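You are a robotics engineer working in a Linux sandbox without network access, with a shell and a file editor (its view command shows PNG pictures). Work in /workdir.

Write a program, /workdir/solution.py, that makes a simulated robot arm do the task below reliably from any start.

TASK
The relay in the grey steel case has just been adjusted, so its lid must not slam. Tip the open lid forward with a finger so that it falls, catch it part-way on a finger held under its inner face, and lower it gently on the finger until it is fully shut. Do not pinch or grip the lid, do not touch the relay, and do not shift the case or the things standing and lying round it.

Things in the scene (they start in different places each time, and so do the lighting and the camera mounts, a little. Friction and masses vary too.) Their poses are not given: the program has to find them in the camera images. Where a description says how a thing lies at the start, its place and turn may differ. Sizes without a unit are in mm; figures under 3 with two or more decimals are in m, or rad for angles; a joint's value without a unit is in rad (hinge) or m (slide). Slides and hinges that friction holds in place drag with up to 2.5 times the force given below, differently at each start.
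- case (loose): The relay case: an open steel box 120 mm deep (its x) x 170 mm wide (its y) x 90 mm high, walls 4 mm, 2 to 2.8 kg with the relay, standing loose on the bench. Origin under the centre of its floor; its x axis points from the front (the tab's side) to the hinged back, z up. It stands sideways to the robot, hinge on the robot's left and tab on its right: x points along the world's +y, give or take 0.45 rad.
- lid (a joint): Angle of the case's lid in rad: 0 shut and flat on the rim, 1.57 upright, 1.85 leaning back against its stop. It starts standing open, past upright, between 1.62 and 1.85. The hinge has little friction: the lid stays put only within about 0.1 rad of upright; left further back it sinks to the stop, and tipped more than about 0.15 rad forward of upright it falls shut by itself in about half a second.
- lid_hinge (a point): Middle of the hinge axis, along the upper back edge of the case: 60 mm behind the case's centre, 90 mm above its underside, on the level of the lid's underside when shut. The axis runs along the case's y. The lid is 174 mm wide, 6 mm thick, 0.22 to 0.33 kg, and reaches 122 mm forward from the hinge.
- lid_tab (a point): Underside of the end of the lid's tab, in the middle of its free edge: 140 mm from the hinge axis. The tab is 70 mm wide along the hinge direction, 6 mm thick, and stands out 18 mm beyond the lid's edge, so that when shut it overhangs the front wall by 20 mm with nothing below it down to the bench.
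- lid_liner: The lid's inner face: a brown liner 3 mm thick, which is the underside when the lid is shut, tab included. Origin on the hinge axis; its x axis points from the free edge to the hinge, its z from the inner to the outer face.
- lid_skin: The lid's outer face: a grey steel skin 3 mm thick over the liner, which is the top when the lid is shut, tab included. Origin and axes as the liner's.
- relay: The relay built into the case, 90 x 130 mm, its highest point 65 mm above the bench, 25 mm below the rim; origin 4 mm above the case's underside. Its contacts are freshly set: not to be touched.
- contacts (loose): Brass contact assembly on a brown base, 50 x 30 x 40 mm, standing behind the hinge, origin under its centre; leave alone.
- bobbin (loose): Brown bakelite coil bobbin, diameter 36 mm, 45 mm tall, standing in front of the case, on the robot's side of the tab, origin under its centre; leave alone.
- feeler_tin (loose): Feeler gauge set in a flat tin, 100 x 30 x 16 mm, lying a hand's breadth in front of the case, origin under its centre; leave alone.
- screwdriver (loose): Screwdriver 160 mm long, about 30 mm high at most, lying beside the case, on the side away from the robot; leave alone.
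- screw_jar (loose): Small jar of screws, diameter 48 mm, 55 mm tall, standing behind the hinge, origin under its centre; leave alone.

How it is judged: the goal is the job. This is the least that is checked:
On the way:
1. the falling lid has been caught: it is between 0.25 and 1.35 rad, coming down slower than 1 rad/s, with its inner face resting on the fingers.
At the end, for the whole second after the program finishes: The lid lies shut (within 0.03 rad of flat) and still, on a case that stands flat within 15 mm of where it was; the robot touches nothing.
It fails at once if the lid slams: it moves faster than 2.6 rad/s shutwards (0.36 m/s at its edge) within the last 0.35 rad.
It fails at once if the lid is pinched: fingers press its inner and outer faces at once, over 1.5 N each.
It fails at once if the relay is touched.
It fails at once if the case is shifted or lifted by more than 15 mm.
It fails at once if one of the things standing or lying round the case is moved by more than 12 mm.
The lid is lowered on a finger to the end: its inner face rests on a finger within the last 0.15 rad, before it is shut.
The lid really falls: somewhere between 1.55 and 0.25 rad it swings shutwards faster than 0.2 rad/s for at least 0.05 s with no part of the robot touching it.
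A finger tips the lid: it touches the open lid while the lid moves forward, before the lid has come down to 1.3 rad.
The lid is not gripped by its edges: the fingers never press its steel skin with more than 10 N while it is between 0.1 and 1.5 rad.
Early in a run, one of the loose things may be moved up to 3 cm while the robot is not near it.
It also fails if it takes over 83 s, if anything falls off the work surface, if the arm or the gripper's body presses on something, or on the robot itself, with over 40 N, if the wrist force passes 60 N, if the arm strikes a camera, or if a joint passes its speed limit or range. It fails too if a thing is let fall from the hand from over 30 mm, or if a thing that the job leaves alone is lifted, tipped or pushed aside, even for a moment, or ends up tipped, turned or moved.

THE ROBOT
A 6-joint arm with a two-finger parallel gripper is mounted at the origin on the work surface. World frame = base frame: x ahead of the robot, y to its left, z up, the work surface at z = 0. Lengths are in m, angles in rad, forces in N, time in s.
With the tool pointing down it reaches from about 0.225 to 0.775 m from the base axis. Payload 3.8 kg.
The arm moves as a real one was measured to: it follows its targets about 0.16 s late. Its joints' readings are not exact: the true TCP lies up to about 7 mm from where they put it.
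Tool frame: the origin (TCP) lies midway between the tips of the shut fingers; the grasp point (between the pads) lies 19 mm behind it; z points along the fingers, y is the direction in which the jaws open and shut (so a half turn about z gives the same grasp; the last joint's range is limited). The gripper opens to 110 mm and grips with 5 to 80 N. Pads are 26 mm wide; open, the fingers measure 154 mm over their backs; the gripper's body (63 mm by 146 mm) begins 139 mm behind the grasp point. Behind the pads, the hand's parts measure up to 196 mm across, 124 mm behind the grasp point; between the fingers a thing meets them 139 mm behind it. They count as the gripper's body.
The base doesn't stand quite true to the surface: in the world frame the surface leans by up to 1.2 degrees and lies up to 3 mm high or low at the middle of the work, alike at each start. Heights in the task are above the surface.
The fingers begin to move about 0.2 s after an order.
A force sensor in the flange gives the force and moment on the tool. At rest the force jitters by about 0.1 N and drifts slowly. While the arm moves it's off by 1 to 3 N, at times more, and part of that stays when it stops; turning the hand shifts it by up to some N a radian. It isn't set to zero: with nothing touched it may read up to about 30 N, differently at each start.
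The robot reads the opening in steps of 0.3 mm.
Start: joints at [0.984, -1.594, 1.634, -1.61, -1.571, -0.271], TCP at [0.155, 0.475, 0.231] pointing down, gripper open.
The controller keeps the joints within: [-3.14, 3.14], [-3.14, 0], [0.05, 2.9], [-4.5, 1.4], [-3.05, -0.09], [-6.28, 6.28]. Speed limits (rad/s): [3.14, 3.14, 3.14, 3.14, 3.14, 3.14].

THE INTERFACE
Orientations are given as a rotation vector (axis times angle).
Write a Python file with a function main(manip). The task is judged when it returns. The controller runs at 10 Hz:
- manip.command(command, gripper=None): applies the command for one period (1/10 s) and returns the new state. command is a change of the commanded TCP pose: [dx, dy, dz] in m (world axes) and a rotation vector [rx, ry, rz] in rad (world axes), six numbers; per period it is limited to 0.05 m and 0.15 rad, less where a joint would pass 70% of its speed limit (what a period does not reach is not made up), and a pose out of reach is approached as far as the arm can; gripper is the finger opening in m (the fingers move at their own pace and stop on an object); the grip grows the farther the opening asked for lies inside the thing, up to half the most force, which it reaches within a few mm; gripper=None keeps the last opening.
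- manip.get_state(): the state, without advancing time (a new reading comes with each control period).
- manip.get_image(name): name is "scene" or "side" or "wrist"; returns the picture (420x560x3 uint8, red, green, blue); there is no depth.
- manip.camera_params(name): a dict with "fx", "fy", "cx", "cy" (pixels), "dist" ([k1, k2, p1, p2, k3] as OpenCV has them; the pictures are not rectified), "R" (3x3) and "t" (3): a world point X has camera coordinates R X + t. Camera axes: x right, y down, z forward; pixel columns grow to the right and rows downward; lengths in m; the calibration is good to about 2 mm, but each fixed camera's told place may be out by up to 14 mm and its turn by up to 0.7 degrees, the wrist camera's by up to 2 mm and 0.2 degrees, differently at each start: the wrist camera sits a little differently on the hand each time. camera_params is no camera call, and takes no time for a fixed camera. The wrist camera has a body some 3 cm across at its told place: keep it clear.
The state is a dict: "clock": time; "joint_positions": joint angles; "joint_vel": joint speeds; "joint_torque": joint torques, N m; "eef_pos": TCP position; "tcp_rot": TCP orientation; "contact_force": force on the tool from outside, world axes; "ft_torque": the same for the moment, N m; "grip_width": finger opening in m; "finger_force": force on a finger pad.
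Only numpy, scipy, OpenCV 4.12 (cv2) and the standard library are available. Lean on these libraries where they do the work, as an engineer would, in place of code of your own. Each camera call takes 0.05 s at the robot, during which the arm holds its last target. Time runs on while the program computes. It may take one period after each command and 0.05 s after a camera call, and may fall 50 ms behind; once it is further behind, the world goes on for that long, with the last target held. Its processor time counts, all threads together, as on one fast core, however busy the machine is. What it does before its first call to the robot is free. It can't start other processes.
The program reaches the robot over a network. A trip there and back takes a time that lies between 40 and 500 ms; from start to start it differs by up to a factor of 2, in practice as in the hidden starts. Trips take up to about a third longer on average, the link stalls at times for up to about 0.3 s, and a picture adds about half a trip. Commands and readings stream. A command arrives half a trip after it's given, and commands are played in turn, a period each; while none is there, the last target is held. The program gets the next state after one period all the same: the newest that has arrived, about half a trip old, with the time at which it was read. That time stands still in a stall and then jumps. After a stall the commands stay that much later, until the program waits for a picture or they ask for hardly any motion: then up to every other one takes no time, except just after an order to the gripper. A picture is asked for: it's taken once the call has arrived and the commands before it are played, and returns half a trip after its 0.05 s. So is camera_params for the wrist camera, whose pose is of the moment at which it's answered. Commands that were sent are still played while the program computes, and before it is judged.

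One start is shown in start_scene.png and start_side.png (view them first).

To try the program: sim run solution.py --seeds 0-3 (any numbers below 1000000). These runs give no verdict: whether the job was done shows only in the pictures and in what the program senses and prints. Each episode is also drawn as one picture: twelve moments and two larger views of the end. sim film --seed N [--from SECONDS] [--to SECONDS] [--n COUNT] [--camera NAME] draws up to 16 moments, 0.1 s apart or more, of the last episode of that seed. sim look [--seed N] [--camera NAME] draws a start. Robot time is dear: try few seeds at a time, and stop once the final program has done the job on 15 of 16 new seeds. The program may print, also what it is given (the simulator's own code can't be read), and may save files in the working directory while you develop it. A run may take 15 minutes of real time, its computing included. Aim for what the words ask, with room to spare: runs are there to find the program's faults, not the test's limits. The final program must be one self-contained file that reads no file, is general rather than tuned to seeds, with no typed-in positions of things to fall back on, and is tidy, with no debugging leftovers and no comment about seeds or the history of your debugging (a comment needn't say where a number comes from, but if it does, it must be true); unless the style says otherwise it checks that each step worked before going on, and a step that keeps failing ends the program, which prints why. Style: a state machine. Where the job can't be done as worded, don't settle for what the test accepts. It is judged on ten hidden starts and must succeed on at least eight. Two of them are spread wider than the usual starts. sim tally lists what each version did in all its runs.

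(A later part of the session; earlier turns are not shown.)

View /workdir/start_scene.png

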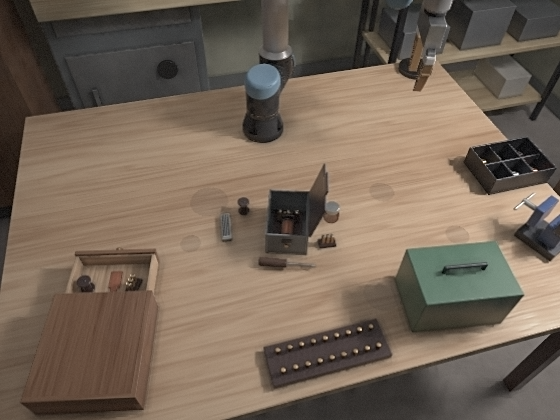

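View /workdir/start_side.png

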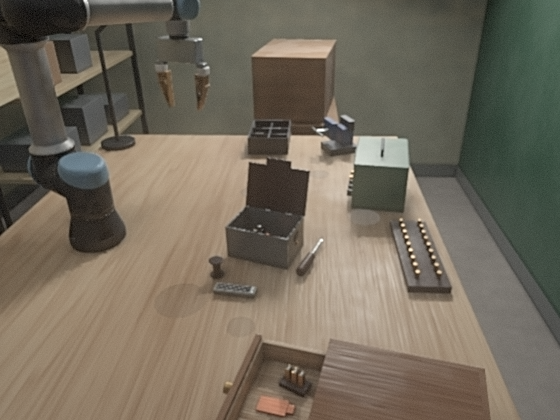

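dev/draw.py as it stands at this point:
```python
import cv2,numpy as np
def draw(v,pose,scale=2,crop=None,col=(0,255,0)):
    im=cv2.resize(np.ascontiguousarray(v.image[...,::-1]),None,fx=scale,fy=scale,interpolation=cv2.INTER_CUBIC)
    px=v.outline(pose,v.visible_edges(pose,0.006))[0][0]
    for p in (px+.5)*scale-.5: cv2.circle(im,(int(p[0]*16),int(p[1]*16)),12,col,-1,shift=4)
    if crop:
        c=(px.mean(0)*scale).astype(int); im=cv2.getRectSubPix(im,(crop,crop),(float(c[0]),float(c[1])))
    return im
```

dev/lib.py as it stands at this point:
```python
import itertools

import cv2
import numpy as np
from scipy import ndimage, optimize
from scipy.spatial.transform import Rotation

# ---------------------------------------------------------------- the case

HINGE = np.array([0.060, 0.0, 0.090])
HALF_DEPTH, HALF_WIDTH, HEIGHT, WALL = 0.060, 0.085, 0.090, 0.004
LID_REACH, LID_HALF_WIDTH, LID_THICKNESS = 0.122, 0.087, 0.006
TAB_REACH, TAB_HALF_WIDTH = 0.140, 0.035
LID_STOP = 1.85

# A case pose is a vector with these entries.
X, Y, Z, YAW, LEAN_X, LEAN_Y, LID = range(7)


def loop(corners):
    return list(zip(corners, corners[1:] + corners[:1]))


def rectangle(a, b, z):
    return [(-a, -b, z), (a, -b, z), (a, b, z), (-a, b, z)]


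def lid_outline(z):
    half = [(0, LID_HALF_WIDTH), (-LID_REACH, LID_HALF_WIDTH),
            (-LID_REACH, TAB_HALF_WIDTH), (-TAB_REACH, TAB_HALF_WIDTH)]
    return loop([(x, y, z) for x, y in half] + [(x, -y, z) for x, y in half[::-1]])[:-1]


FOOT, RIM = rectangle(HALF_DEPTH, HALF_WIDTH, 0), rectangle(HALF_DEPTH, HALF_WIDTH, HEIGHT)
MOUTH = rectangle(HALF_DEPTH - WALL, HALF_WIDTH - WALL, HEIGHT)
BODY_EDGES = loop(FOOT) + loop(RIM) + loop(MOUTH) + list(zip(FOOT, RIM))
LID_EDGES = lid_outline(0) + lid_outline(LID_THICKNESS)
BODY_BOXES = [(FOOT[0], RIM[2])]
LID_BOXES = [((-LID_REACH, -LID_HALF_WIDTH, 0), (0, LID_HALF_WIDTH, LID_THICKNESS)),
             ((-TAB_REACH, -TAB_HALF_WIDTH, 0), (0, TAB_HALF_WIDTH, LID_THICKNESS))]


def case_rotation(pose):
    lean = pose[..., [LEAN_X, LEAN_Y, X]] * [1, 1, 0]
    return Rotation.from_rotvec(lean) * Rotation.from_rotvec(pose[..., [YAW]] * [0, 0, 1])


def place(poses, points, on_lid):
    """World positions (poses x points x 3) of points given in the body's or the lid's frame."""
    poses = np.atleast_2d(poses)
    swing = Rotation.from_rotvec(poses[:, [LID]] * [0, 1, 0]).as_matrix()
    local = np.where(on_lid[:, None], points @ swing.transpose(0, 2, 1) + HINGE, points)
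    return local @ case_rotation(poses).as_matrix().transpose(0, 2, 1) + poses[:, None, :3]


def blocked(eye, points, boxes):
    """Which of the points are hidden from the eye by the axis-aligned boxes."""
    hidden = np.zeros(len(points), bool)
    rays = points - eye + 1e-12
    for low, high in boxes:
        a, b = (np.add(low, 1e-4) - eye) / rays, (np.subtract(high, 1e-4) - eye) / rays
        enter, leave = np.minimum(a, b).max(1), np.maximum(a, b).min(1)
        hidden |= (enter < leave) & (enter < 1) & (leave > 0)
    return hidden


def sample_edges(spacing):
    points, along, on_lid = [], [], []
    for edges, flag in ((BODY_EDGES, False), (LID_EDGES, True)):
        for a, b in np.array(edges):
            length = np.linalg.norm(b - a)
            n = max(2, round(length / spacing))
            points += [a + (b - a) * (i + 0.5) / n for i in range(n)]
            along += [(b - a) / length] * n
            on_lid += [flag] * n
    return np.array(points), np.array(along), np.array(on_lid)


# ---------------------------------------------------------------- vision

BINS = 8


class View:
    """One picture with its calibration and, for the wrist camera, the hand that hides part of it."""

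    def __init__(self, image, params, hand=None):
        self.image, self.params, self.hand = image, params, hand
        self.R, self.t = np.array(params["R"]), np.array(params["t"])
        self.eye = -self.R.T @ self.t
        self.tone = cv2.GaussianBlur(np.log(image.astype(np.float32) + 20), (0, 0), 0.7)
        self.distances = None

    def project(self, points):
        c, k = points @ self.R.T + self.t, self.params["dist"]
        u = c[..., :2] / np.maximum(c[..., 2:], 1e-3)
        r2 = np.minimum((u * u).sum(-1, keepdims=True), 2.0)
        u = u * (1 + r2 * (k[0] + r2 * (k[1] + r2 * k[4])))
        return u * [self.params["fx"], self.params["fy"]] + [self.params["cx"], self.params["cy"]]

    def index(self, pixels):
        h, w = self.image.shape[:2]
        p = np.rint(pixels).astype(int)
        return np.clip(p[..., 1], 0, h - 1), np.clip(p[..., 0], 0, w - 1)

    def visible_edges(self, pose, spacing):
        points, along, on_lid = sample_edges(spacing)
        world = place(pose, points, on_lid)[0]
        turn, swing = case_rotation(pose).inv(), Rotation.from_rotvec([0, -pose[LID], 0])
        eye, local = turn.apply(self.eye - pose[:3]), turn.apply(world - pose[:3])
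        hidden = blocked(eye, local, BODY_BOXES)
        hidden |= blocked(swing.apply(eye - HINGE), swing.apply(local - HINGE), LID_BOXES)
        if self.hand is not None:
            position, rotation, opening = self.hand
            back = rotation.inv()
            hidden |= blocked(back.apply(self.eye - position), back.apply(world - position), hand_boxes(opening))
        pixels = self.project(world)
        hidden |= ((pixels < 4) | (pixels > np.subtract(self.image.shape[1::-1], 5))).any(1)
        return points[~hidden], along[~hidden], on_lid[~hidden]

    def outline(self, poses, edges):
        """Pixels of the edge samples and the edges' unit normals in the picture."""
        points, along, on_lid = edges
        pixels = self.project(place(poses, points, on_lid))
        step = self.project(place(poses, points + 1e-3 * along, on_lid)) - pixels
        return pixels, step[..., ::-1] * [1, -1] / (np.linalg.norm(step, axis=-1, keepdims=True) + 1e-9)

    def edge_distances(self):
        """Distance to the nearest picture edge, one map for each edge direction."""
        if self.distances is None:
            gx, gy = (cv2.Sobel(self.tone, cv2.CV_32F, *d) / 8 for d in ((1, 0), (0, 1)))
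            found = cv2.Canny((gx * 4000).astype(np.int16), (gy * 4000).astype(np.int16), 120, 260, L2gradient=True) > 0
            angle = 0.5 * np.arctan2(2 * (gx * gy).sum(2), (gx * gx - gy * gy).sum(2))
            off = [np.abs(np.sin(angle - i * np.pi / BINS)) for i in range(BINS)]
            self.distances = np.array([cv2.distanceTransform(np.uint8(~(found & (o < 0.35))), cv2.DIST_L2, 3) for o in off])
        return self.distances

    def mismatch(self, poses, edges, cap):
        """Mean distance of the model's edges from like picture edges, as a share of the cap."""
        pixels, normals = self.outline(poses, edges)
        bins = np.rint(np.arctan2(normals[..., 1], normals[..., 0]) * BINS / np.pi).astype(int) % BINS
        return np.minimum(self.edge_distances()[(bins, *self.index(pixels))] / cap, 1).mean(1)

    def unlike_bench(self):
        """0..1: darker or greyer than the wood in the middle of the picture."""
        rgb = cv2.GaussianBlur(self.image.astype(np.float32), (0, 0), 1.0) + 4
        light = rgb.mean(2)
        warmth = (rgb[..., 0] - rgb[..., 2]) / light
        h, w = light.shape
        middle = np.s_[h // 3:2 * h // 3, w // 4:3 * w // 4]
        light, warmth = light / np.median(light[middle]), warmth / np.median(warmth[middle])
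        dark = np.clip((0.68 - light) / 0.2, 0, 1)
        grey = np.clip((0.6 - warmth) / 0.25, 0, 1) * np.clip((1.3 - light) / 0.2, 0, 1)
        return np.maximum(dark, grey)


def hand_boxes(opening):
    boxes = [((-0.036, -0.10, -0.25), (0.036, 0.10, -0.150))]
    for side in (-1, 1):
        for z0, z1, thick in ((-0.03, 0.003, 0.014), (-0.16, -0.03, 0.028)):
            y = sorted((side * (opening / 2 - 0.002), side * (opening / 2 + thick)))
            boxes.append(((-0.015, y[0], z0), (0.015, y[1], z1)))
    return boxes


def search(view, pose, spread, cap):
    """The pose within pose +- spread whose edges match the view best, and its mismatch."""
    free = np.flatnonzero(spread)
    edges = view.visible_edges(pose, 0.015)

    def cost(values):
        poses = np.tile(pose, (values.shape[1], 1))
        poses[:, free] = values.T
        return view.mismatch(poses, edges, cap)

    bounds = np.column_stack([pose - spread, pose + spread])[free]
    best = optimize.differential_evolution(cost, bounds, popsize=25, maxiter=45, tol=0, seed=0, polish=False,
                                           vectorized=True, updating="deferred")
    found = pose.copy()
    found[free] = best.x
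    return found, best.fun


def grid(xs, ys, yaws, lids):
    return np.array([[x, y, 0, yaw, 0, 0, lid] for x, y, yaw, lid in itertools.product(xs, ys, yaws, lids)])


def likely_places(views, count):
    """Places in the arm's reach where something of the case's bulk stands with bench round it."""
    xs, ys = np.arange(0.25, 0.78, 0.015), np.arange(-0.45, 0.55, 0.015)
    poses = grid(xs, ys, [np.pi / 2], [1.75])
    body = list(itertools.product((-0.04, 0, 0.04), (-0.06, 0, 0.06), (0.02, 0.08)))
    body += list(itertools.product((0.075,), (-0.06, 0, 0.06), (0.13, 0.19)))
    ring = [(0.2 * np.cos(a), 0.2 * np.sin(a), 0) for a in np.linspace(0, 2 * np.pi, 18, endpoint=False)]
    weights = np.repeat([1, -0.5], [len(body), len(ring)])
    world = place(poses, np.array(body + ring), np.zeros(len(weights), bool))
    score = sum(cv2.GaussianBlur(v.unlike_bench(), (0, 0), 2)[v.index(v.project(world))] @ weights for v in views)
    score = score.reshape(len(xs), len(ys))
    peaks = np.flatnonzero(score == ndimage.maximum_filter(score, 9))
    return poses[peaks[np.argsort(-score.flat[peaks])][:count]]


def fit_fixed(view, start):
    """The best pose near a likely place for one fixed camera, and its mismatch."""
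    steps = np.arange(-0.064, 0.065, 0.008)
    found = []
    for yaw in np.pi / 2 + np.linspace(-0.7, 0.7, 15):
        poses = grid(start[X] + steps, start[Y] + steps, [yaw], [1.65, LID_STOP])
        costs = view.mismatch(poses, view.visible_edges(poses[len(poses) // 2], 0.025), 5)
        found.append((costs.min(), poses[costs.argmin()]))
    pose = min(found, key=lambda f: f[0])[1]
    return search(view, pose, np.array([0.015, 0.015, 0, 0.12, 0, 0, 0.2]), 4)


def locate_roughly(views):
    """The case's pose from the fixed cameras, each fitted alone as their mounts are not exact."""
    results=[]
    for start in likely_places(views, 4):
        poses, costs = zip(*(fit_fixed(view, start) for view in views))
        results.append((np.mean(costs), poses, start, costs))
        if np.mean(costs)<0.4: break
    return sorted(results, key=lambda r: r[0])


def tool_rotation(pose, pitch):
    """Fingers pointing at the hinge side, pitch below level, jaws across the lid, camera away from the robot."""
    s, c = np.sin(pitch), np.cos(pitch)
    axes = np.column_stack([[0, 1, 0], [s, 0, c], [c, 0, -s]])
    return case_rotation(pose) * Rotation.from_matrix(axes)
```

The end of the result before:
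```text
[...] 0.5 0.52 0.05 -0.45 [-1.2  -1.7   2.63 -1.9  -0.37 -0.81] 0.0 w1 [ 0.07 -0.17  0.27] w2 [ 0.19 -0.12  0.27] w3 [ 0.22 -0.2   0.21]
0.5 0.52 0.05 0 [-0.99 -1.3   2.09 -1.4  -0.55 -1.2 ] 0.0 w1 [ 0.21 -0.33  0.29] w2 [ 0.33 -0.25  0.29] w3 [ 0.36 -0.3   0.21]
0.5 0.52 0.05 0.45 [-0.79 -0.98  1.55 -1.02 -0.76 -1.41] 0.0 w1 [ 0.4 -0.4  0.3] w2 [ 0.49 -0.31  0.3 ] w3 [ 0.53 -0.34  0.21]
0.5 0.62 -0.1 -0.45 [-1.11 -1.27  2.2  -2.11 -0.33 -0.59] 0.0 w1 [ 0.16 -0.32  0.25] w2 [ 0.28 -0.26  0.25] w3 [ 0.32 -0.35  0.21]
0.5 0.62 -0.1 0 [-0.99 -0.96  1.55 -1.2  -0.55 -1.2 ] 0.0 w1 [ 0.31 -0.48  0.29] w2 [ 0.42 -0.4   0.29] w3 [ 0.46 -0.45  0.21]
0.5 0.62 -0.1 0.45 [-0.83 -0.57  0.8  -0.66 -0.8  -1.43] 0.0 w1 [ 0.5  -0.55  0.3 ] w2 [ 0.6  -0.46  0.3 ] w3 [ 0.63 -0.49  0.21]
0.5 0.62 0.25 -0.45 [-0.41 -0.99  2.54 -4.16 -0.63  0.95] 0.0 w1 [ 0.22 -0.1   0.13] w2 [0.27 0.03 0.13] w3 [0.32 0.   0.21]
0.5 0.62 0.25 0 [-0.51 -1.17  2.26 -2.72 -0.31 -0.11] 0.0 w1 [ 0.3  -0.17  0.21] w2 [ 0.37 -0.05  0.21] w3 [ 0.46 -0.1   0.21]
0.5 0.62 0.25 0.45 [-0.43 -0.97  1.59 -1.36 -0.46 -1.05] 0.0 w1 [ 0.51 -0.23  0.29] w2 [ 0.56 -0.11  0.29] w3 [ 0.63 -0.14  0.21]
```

```bash
cd /workdir; cat > dev/arm.py <<'E'

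# ---------------------------------------------------------------- motion

PERIOD = 0.1


class Arm:
    """Streams smooth motions and keeps track of the commanded pose."""

    def __init__(self, manip):
        self.manip = manip
        self.state = manip.get_state()
        self.position = np.array(self.state["eef_pos"])
        self.rotation = Rotation.from_rotvec(self.state["tcp_rot"])
        self.log=[]

    def step(self, position, rotation, opening=None):
        change = np.r_[position - self.position, (rotation * self.rotation.inv()).as_rotvec()]
        self.state = self.manip.command(change, opening)
        self.position, self.rotation = position, rotation
        self.log.append((position,rotation.as_rotvec(),self.state))

    def follow(self, path, duration, opening=None):
        """Run along path(0..1) -> (position, rotation), easing in and out."""
        n = max(2, int(np.ceil(duration / PERIOD)))
        for i in range(1, n + 1):
            self.step(*path((1 - np.cos(np.pi * i / n)) / 2), opening)

    def move(self, position, rotation, speed=0.15, opening=None):
        start, turned = self.position, self.rotation
        turn = (rotation * turned.inv()).as_rotvec()
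        duration = max(np.linalg.norm(position - start) / speed, np.linalg.norm(turn) / 0.5, 0.5)
        self.follow(lambda s: (start + s * (position - start), Rotation.from_rotvec(s * turn) * turned), duration, opening)

    def settle(self):
        calm = 0
        for i in range(25):
            self.step(self.position, self.rotation)
            near = np.linalg.norm(self.state["eef_pos"] - self.position) < 0.002
            calm = calm + 1 if near and np.abs(self.state["joint_vel"]).max() < 0.015 else 0
            if calm >= 2: break
        print('settle',i,(self.state["eef_pos"] - self.position)*1000,(Rotation.from_rotvec(self.state['tcp_rot'])*self.rotation.inv()).as_rotvec())

    def look(self, name):
        image, params = self.manip.get_image(name), self.manip.camera_params(name)
        hand = (self.position, self.rotation, self.state["grip_width"]) if name == "wrist" else None
        return View(image, params, hand)
E
cat > dev/survey_main.py <<'E'

def main(m):
    import pickle
    np.set_printoptions(precision=3,suppress=True)
    arm=Arm(m); vs=[arm.look(n) for n in ('scene','side')]
    r=locate_roughly(vs); print(r[0]); pose=np.mean(r[0][1],0); pose[LID]=r[0][1][0][LID]
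    arm.move(arm.position+[0,0,0.13],arm.rotation)
    out=[]
    def at(pitch,ang,r): return case_rotation(pose).apply(HINGE+[-r*np.cos(ang),0,r*np.sin(ang)])+pose[:3],tool_rotation(pose,pitch)
    arm.move(*at(1.5,1.6,0.26),speed=0.2)
    for a in [(1.5,1.7,0.2),(1.0,1.05,0.19),(0.4,0.4,0.2)]:
        arm.move(*at(*a)); arm.settle(); v=arm.look('wrist'); out.append(v); print(arm.state['clock'],arm.state['joint_positions'])
    for i in range(12): arm.step(arm.position,arm.rotation,0.06)
    out.append(arm.look('wrist'))
    k='%d_%d'%(pose[0]*1000,pose[1]*1000); print(k)
    pickle.dump(dict(views=[(v.image,v.params,v.hand) for v in vs+out],pose=pose,log=arm.log),open(f'/workdir/data/s_{k}.pkl','wb'))
E
cat dev/lib.py dev/arm.py dev/survey_main.py > dev/survey.py; sim run dev/survey.py --seeds 6-9
```

```text
seed 6: ran (18.67 s, 1.03 s of it while the program computed)
  peaks (forces smoothed over 0.04 s; joint_speed as a share of its limit): {'wrist_N': 1.84, 'joint_speed': 0.25}
  printed:
    (np.float64(0.18942835181951523), (array([ 0.563, -0.153,  0.   ,  1.444,  0.   ,  0.   ,  1.799]), array([ 0.56 , -0.144,  0.   ,  1.463,  0.   ,  0.   ,  1.7  ])), array([ 0.55 , -0.15 ,  0.   ,  1.571,  0.   ,  0.   ,  1.75 ]), (np.float64(0.18026819825172424), np.float64(0.1985885053873062)))
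    settle 8 [-0.009 -0.008  0.03 ] [0. 0. 0.]
    7.7417 [-0.388 -1.403  1.279 -1.427 -1.503 -0.271]
    settle 8 [-0.004  0.012 -0.01 ] [-0.  0.  0.]
    10.7417 [-0.807 -1.207  1.157 -1.133 -1.141 -0.776]
    settle 8 [-0.009  0.007 -0.013] [-0.  0. -0.]
    13.8 [-1.026 -0.691  0.806 -0.607 -0.969 -1.276]
    561_-148
seed 7: ran (19.88 s, 1.0 s of it while the program computed)
  peaks (forces smoothed over 0.04 s; joint_speed as a share of its limit): {'wrist_N': 1.37, 'joint_speed': 0.34}
  printed:
    (np.float64(0.2103395238518715), (array([0.461, 0.135, 0.   , 1.215, 0.   , 0.   , 1.82 ]), array([0.462, 0.123, 0.   , 1.222, 0.   , 0.   , 1.782])), array([0.475, 0.12 , 0.   , 1.571, 0.   , 0.   , 1.75 ]), (np.float64(0.19503441452980042), np.float64(0.22564463317394257)))
    settle 9 [-0.013 -0.008  0.034] [0. 0. 0.]
    7.9917 [ 0.108 -1.547  1.451 -1.506 -1.507  0.461]
    settle 9 [ 0.017 -0.002  0.006] [-0.  0. -0.]
    11.225 [-0.542 -1.86   1.901 -1.492 -1.012 -0.225]
    settle 8 [0.001 0.013 0.011] [-0.  0.  0.]
    14.7417 [-1.064 -1.552  2.097 -1.12  -0.799 -1.146]
    461_129
seed 8: ran (18.67 s, 1.02 s of it while the program computed)
  peaks (forces smoothed over 0.04 s; joint_speed as a share of its limit): {'wrist_N': 1.4, 'joint_speed': 0.25}
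  printed:
    (np.float64(0.18684325367212296), (array([0.56 , 0.168, 0.   , 1.871, 0.   , 0.   , 1.759]), array([0.539, 0.161, 0.   , 1.898, 0.   , 0.   , 1.859])), array([0.55 , 0.18 , 0.   , 1.571, 0.   , 0.   , 1.75 ]), (np.float64(0.15210506319999695), np.float64(0.22158144414424896)))
    settle 10 [ 0.004 -0.021  0.003] [-0.  0.  0.]
    7.225 [ 0.163 -1.404  1.281 -1.438 -1.501 -0.151]
    settle 8 [ 0.003  0.02  -0.024] [-0. -0. -0.]
    10.1583 [-0.289 -1.29   1.277 -1.21  -1.11  -0.685]
    settle 8 [-0.003  0.006 -0.008] [-0. -0. -0.]
    13.6417 [-0.538 -0.831  1.059 -0.741 -0.919 -1.242]
    549_164
seed 9: ran (16.52 s, 0.98 s of it while the program computed)
  peaks (forces smoothed over 0.04 s; joint_speed as a share of its limit): {'wrist_N': 1.39, 'joint_speed': 0.22}
  printed:
    (np.float64(0.20687279850244522), (array([ 0.616, -0.099,  0.   ,  1.45 ,  0.   ,  0.   ,  1.707]), array([ 0.608, -0.11 ,  0.   ,  1.483,  0.   ,  0.   ,  1.644])), array([ 0.61 , -0.09 ,  0.   ,  1.571,  0.   ,  0.   ,  1.75 ]), (np.float64(0.2173604816198349), np.float64(0.19638511538505554)))
    settle 6 [ 0.007 -0.005  0.087] [0. 0. 0.]
    7.3 [-0.288 -1.291  1.14  -1.407 -1.501 -0.184]
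    settle 6 [ 0.018  0.025 -0.009] [-0.  0. -0.]
    9.6917 [-0.701 -1.153  1.09  -1.162 -1.108 -0.679]
    settle 6 [ 0.011  0.024 -0.004] [-0.  0. -0.]
    12.4083 [-0.934 -0.675  0.78  -0.625 -0.9   -1.229]
    611_-104
seed 6 drawn, picture: /workdir/pics/film_13_6.png
seed 7 drawn, picture: /workdir/pics/film_13_7.png
seed 8 drawn, picture: /workdir/pics/film_13_8.png
seed 9 drawn, picture: /workdir/pics/film_13_9.png
4 run
```

```bash
cd /workdir; cat > dev/t2.py <<'E'
from lib import *; from draw import *; import pickle,glob
rows=[]
for f in sorted(glob.glob('data/s_*.pkl')):
    d=pickle.load(open(f,'rb')); rows.append(np.hstack([v[0][...,::-1] for v in d['views'][2:]]))
cv2.imwrite('data/m.png',np.vstack(rows))
E
python3 dev/t2.py
```

View /workdir/data/m.png

View /workdir/pics/film_13_6.png

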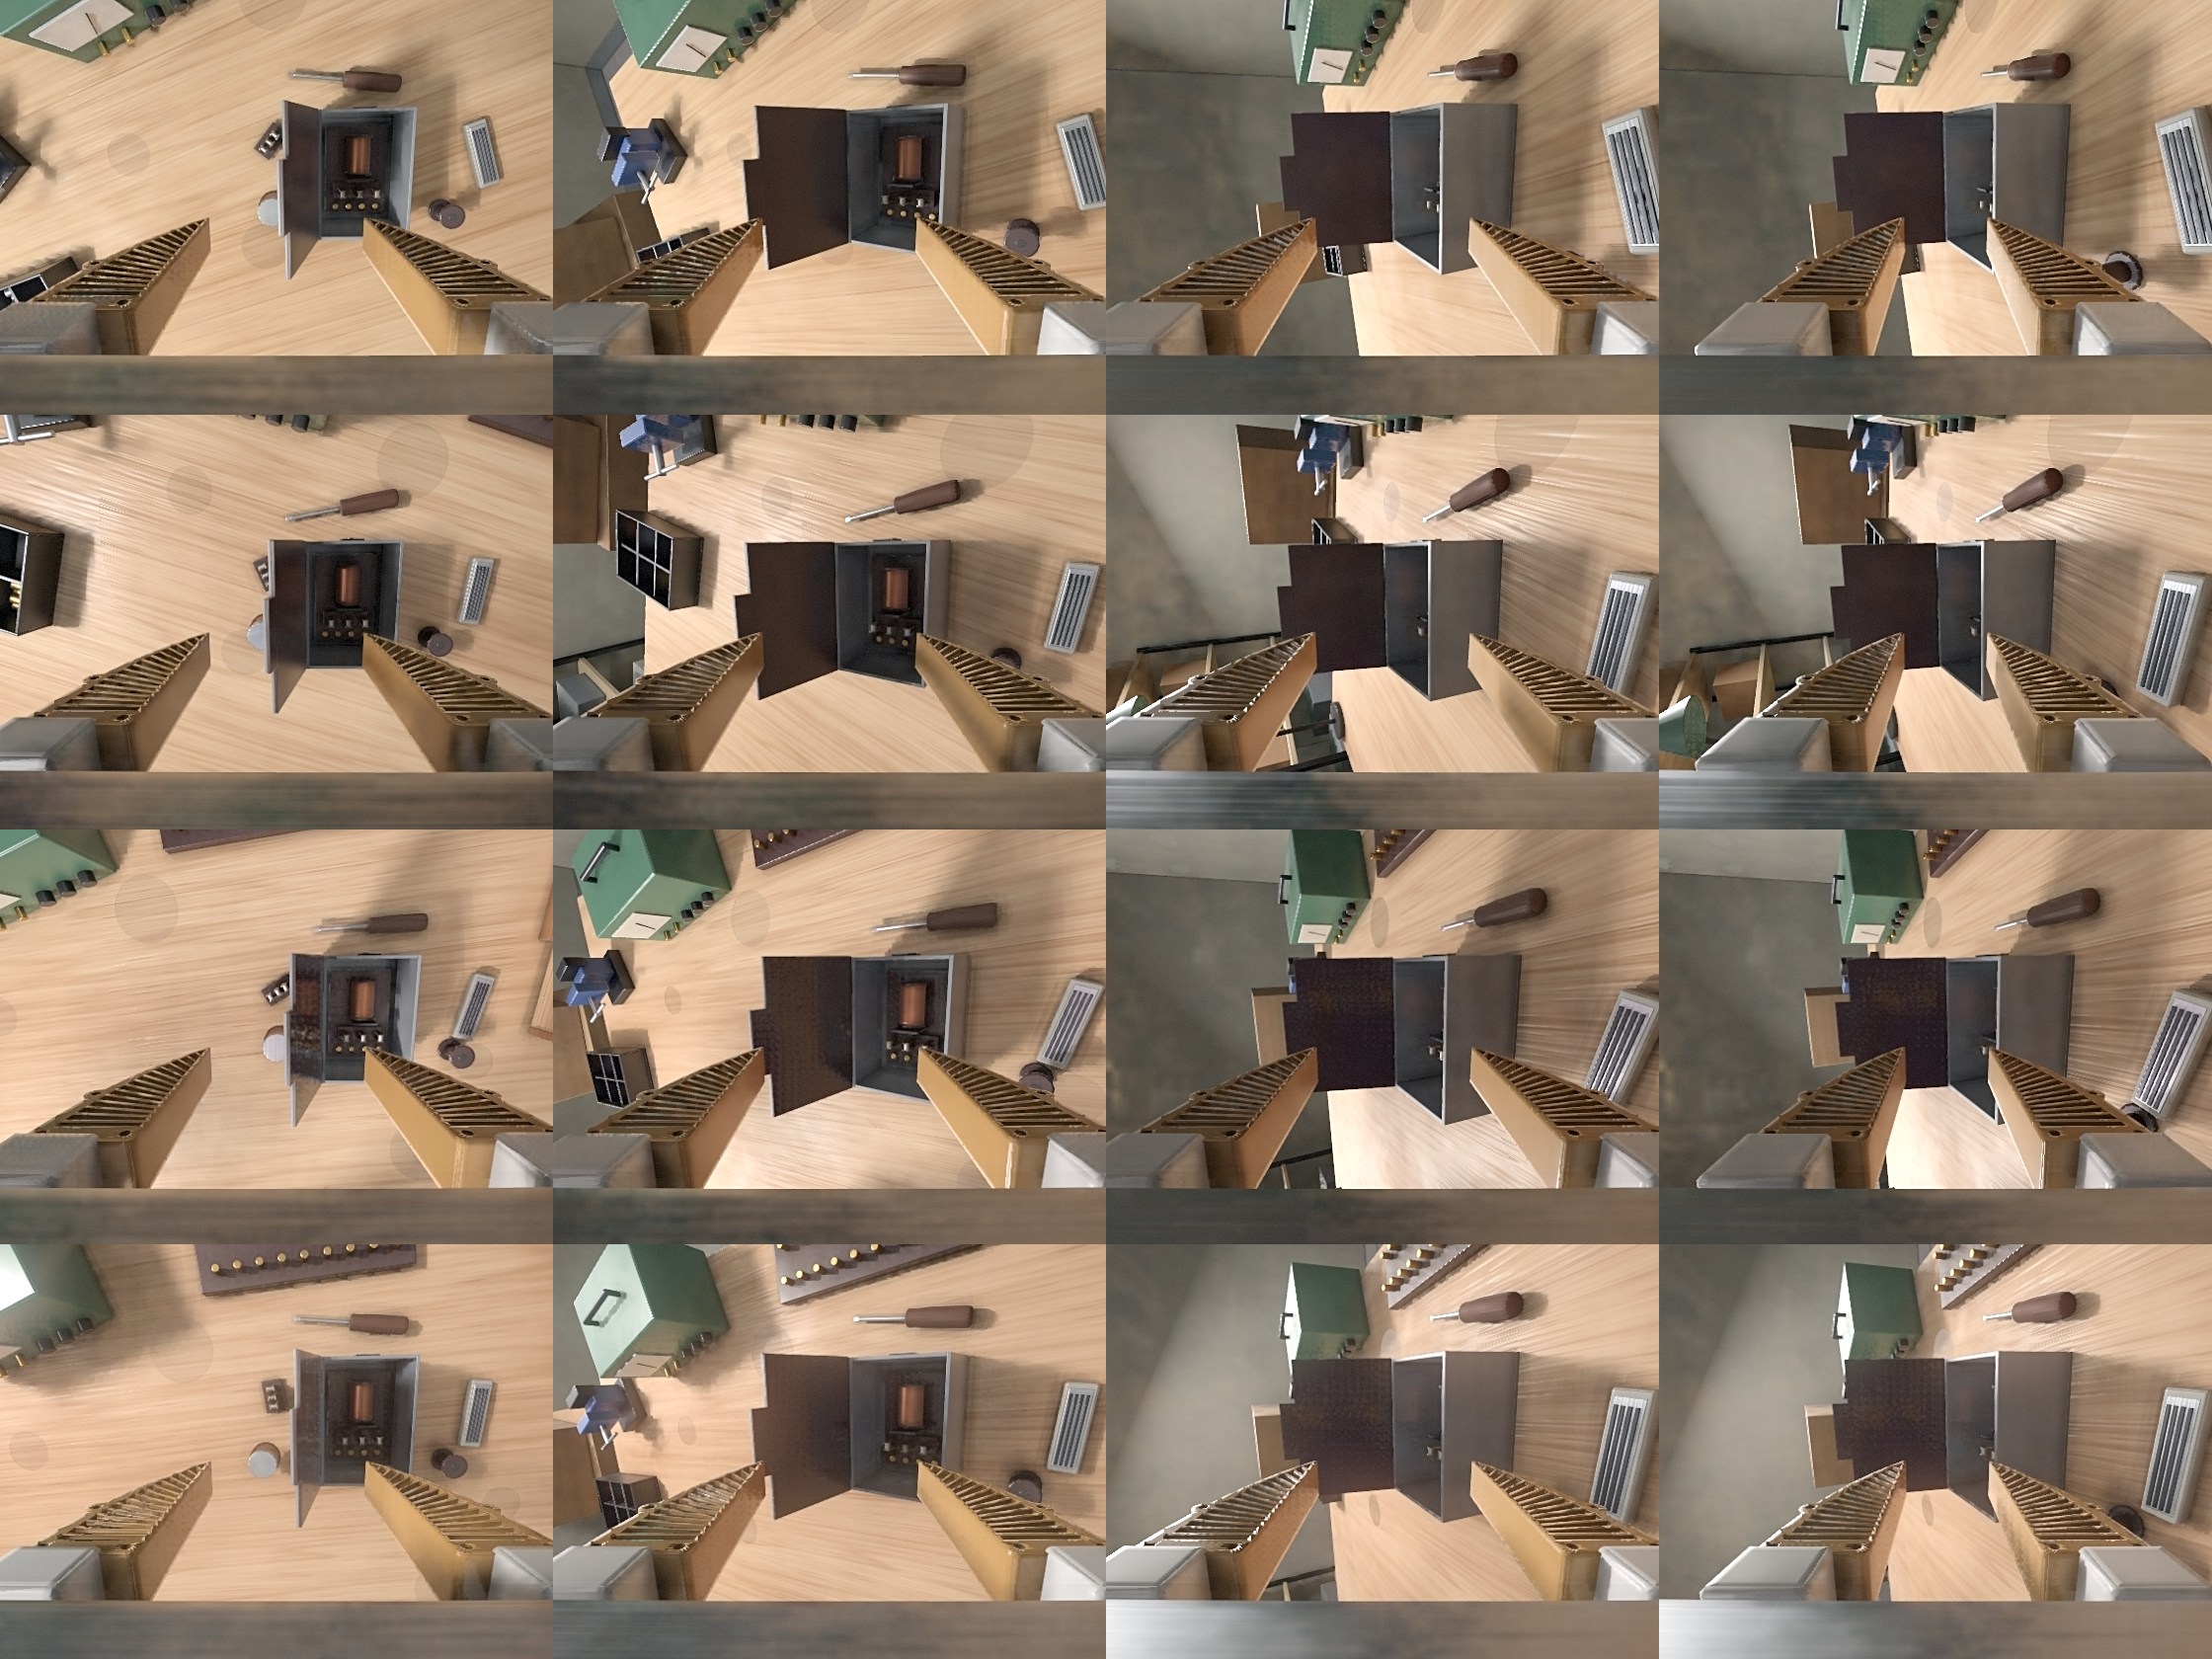

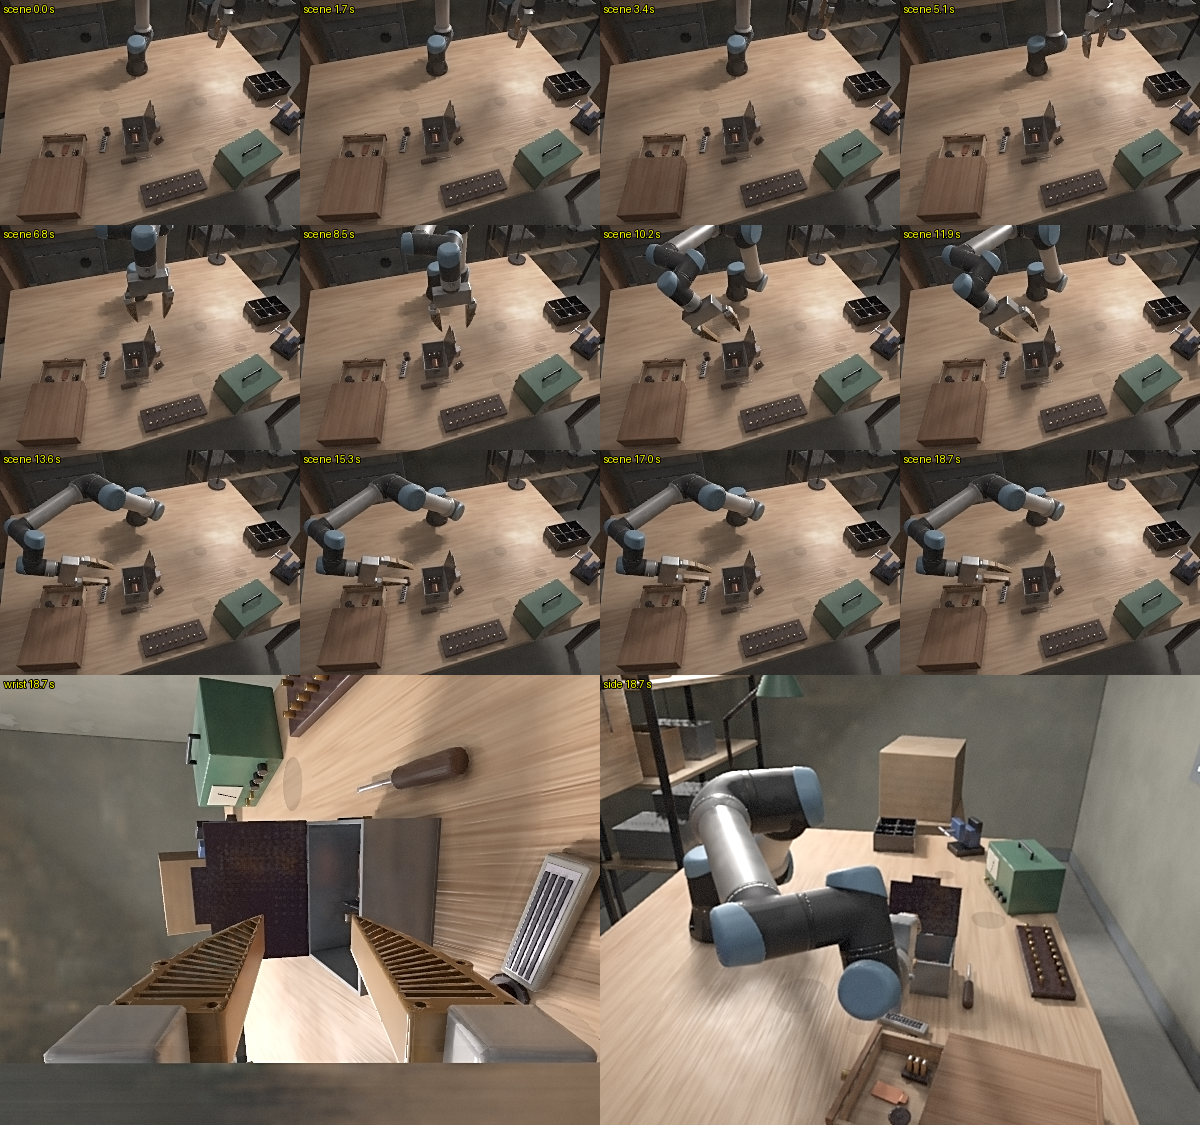

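```bash
cd /workdir; python3 - <<'E'
s=open('dev/lib.py').read()
s=s.replace('''    def unlike_bench''','''    def nearest_edges(self, pixels, normals, reach):
        """Signed distance along each normal to the nearest picture edge; nan where there is none."""
        offsets = np.arange(-reach - 0.5, reach + 0.51, 0.25)
        line = (pixels[:, None] + offsets[:, None] * normals[:, None]).astype(np.float32)
        profile = np.stack([ndimage.map_coordinates(self.tone[..., c], line[..., ::-1].T, order=1).T for c in range(3)], -1)
        slope = np.linalg.norm(profile[:, 4:] - profile[:, :-4], axis=-1)
        slope, offsets = ndimage.gaussian_filter1d(slope, 1.2), offsets[2:-2]
        peak = (slope == ndimage.maximum_filter1d(slope, 5)) & (slope > np.maximum(0.05, 0.3 * slope.max(1, keepdims=True)))
        peak[:, [0, -1]] = False
        nearest = np.where(peak, np.abs(offsets), np.inf).argmin(1)
        return np.where(peak.any(1), offsets[nearest], np.nan)

    def unlike_bench''')
s=s.replace('''def grid(''','''def refine(views, pose, prior, sigma):
    """Least-squares fit of the model's edges to the views. Returns the pose and the share of edges found."""
    for reach in (4, 3, 2.5, 2, 2):
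        matches, total = [], 0
        for view in views:
            edges = view.visible_edges(pose, 0.005)
            pixels, normals = (a[0] for a in view.outline(pose, edges))
            shift = view.nearest_edges(pixels, normals, reach)
            ok = np.isfinite(shift)
            matches.append((view, edges[0][ok], edges[2][ok], normals[ok], pixels[ok] + shift[ok, None] * normals[ok]))
            total += len(shift)

        def misses(p):
            return np.concatenate([((v.project(place(p, points, on_lid)[0]) - seen) * normals).sum(1)
                                   for v, points, on_lid, normals, seen in matches])

        def residuals(p):
            miss = misses(p)
            return np.r_[0.4 * np.sign(miss) * np.sqrt(np.log1p((miss / 0.7) ** 2)), (p - prior) / sigma]

        pose = optimize.least_squares(residuals, pose, x_scale=sigma, max_nfev=8).x
    return pose, np.sum(np.abs(misses(pose)) < 1) / max(total, 1)


def grid(''')
open('dev/lib.py','w').write(s)
E
cat > dev/t3.py <<'E'
from lib import *; from draw import *; import pickle,glob,time
np.set_printoptions(precision=1,suppress=True,linewidth=200)
rows=[]
sig=np.array([.02,.02,.006,.1,.012,.012,.2])
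for f in sorted(glob.glob('data/s_*.pkl')):
    d=pickle.load(open(f,'rb')); vs=[View(*v) for v in d['views'][2:]]; row=[];ps=[]; print(f)
    for v in vs:
        t=time.time()
        p,c=search(v,d['pose'],np.array([.05,.05,.01,.12,0,0,.15]),10)
        p,c=search(v,p,np.array([.01,.01,.01,.04,0,0,.06]),4); t1=time.time()
        p2,q=refine([v],p,d['pose'],sig); ps.append(p2)
        k=place(p2,np.array([[-.06,0,.09],[-.14,0,0]]),np.array([False,True]))[0]
        print(p*1000,round(c,2),p2*1000,round(q,2),k.ravel()*1000,round(t1-t,2),round(time.time()-t1,2))
        row.append(draw(v,p2,2,520))
    p2,q=refine(vs[:3],ps[1],d['pose'],sig); print('joint',p2*1000,q)
    rows.append(np.hstack(row[:3]))
cv2.imwrite('data/m.png',np.vstack(rows))
E
OMP_NUM_THREADS=1 python3 dev/t3.py
```

View /workdir/data/m.png

```text
data/s_461_129.pkl
[ 473.4  120.3    0.7 1242.1    0.     0.  1839.6] 0.1 [ 473.9  119.4   -0.2 1242.4   -8.2   -8.6 1837.5] 0.94 [453.8  63.3  90.1 503.2 212.9 224.4] 0.48 0.07
[ 472.8  123.6   -2.7 1255.     0.     0.  1849.1] 0.23 [ 474.   122.8    0.4 1244.8  -12.4  -10.  1815.3] 0.72 [453.9  67.   90.9 501.8 214.5 225.4] 0.53 0.07
[ 469.9  121.5   -0.8 1260.6    0.     0.  1823.9] 0.13 [ 471.5  121.7    0.1 1241.3    3.9  -19.3 1903.3] 0.86 [450.3  64.6  89.5 501.4 220.9 223.5] 0.55 0.07
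[ 470.   121.5   -0.9 1262.6    0.     0.  1811.1] 0.11 [ 471.2  120.9    0.3 1242.2    1.6  -18.8 1899.3] 0.85 [450.1  64.   89.8 500.9 220.1 223.6] 0.45 0.07
joint [ 474.3  123.1    0.3 1246.6   -6.8   -5.3 1808.4] 0.6070726915520629
data/s_549_164.pkl
[ 539.8  172.5    1.  1909.5    0.     0.  1819.9] 0.13 [ 541.   172.8    1.4 1903.6   -0.8  -15.7 1813.4] 0.89 [559.2 116.2  91.8 506.9 261.5 226.7] 0.48 0.06
[ 537.9  173.6    1.1 1912.9    0.     0.  1790.5] 0.11 [ 538.9  174.7    1.  1904.6   12.8  -12.  1782.8] 0.89 [557.4 116.8  90.5 506.8 256.3 228.5] 0.51 0.08
[ 535.9  175.5    1.2 1911.5    0.     0.  1772.8] 0.14 [ 537.7  175.     1.7 1897.5    8.6  -19.7 1830.5] 0.88 [555.2 117.4  91.6 502.4 263.9 227.1] 0.53 0.08
[ 536.9  172.2    2.8 1926.7    0.     0.  1831.6] 0.13 [ 537.9  171.7    3.8 1906.9    7.5  -13.2 1884.9] 0.81 [556.5 114.4  93.7 500.9 267.5 227.2] 0.52 0.07
joint [ 540.3  173.6    2.8 1896.3    5.5  -17.5 1769. ] 0.700888450148075
data/s_561_-148.pkl
[ 553.4 -159.2   -0.2 1464.7    0.     0.  1847.6] 0.13 [ 554.7 -159.2   -0.5 1466.5   -2.7  -13.4 1843.8] 0.9 [ 547.2 -218.6   89.5  561.8  -61.4  224.1] 0.49 0.06
[ 552.3 -156.    -4.6 1482.7    0.     0.  1866.1] 0.19 [ 553.3 -156.9   -2.3 1467.4   13.1  -16.9 1872. ] 0.79 [ 545.6 -217.7   86.8  560.   -58.9  222.8] 0.53 0.07
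[ 551.4 -151.5   -4.7 1478.9    0.     0.  1765.2] 0.14 [ 552.3 -152.6   -2.9 1465.9   16.4  -17.3 1879.4] 0.87 [ 544.5 -213.7   86.   559.1  -54.3  222.3] 0.5 0.07
[ 551.3 -152.1   -4.5 1470.9    0.     0.  1731.2] 0.13 [ 552.2 -152.5   -3.  1466.7   13.7  -16.5 1861.7] 0.85 [ 544.5 -213.4   86.   558.9  -56.   222.6] 0.47 0.07
joint [ 554.1 -158.7   -0.9 1464.6    1.5  -21.7 1872.7] 0.6601752677702045
data/s_611_-104.pkl
[ 621.2 -114.    -1.8 1493.3    0.     0.  1783. ] 0.16 [ 622.2 -114.2   -0.4 1490.1   -6.4  -10.1 1775.9] 0.9 [ 616.5 -173.5   89.9  627.1  -24.6  226.1] 0.5 0.07
[ 620.  -112.2   -2.  1496.9    0.     0.  1795.2] 0.16 [ 621.6 -112.    -1.8 1485.3    5.4  -17.8 1802.6] 0.9 [ 614.8 -172.3   87.8  625.4  -21.4  225.1] 0.5 0.07
[ 618.1 -111.5   -1.2 1506.8    0.     0.  1787.7] 0.16 [ 620.4 -110.8   -1.3 1478.2    4.6  -23.3 1818.8] 0.88 [ 612.8 -171.    88.3  623.9  -17.9  225. ] 0.5 0.07
[ 618.2 -111.9   -1.2 1506.9    0.     0.  1793.9] 0.15 [ 620.3 -111.    -1.3 1480.8    3.6  -22.2 1806.4] 0.84 [ 612.9 -171.1   88.3  623.6  -19.6  225.3] 0.49 0.07
joint [ 621.7 -112.8    0.2 1483.4    5.2  -15.  1786.7] 0.7166831194471865
```

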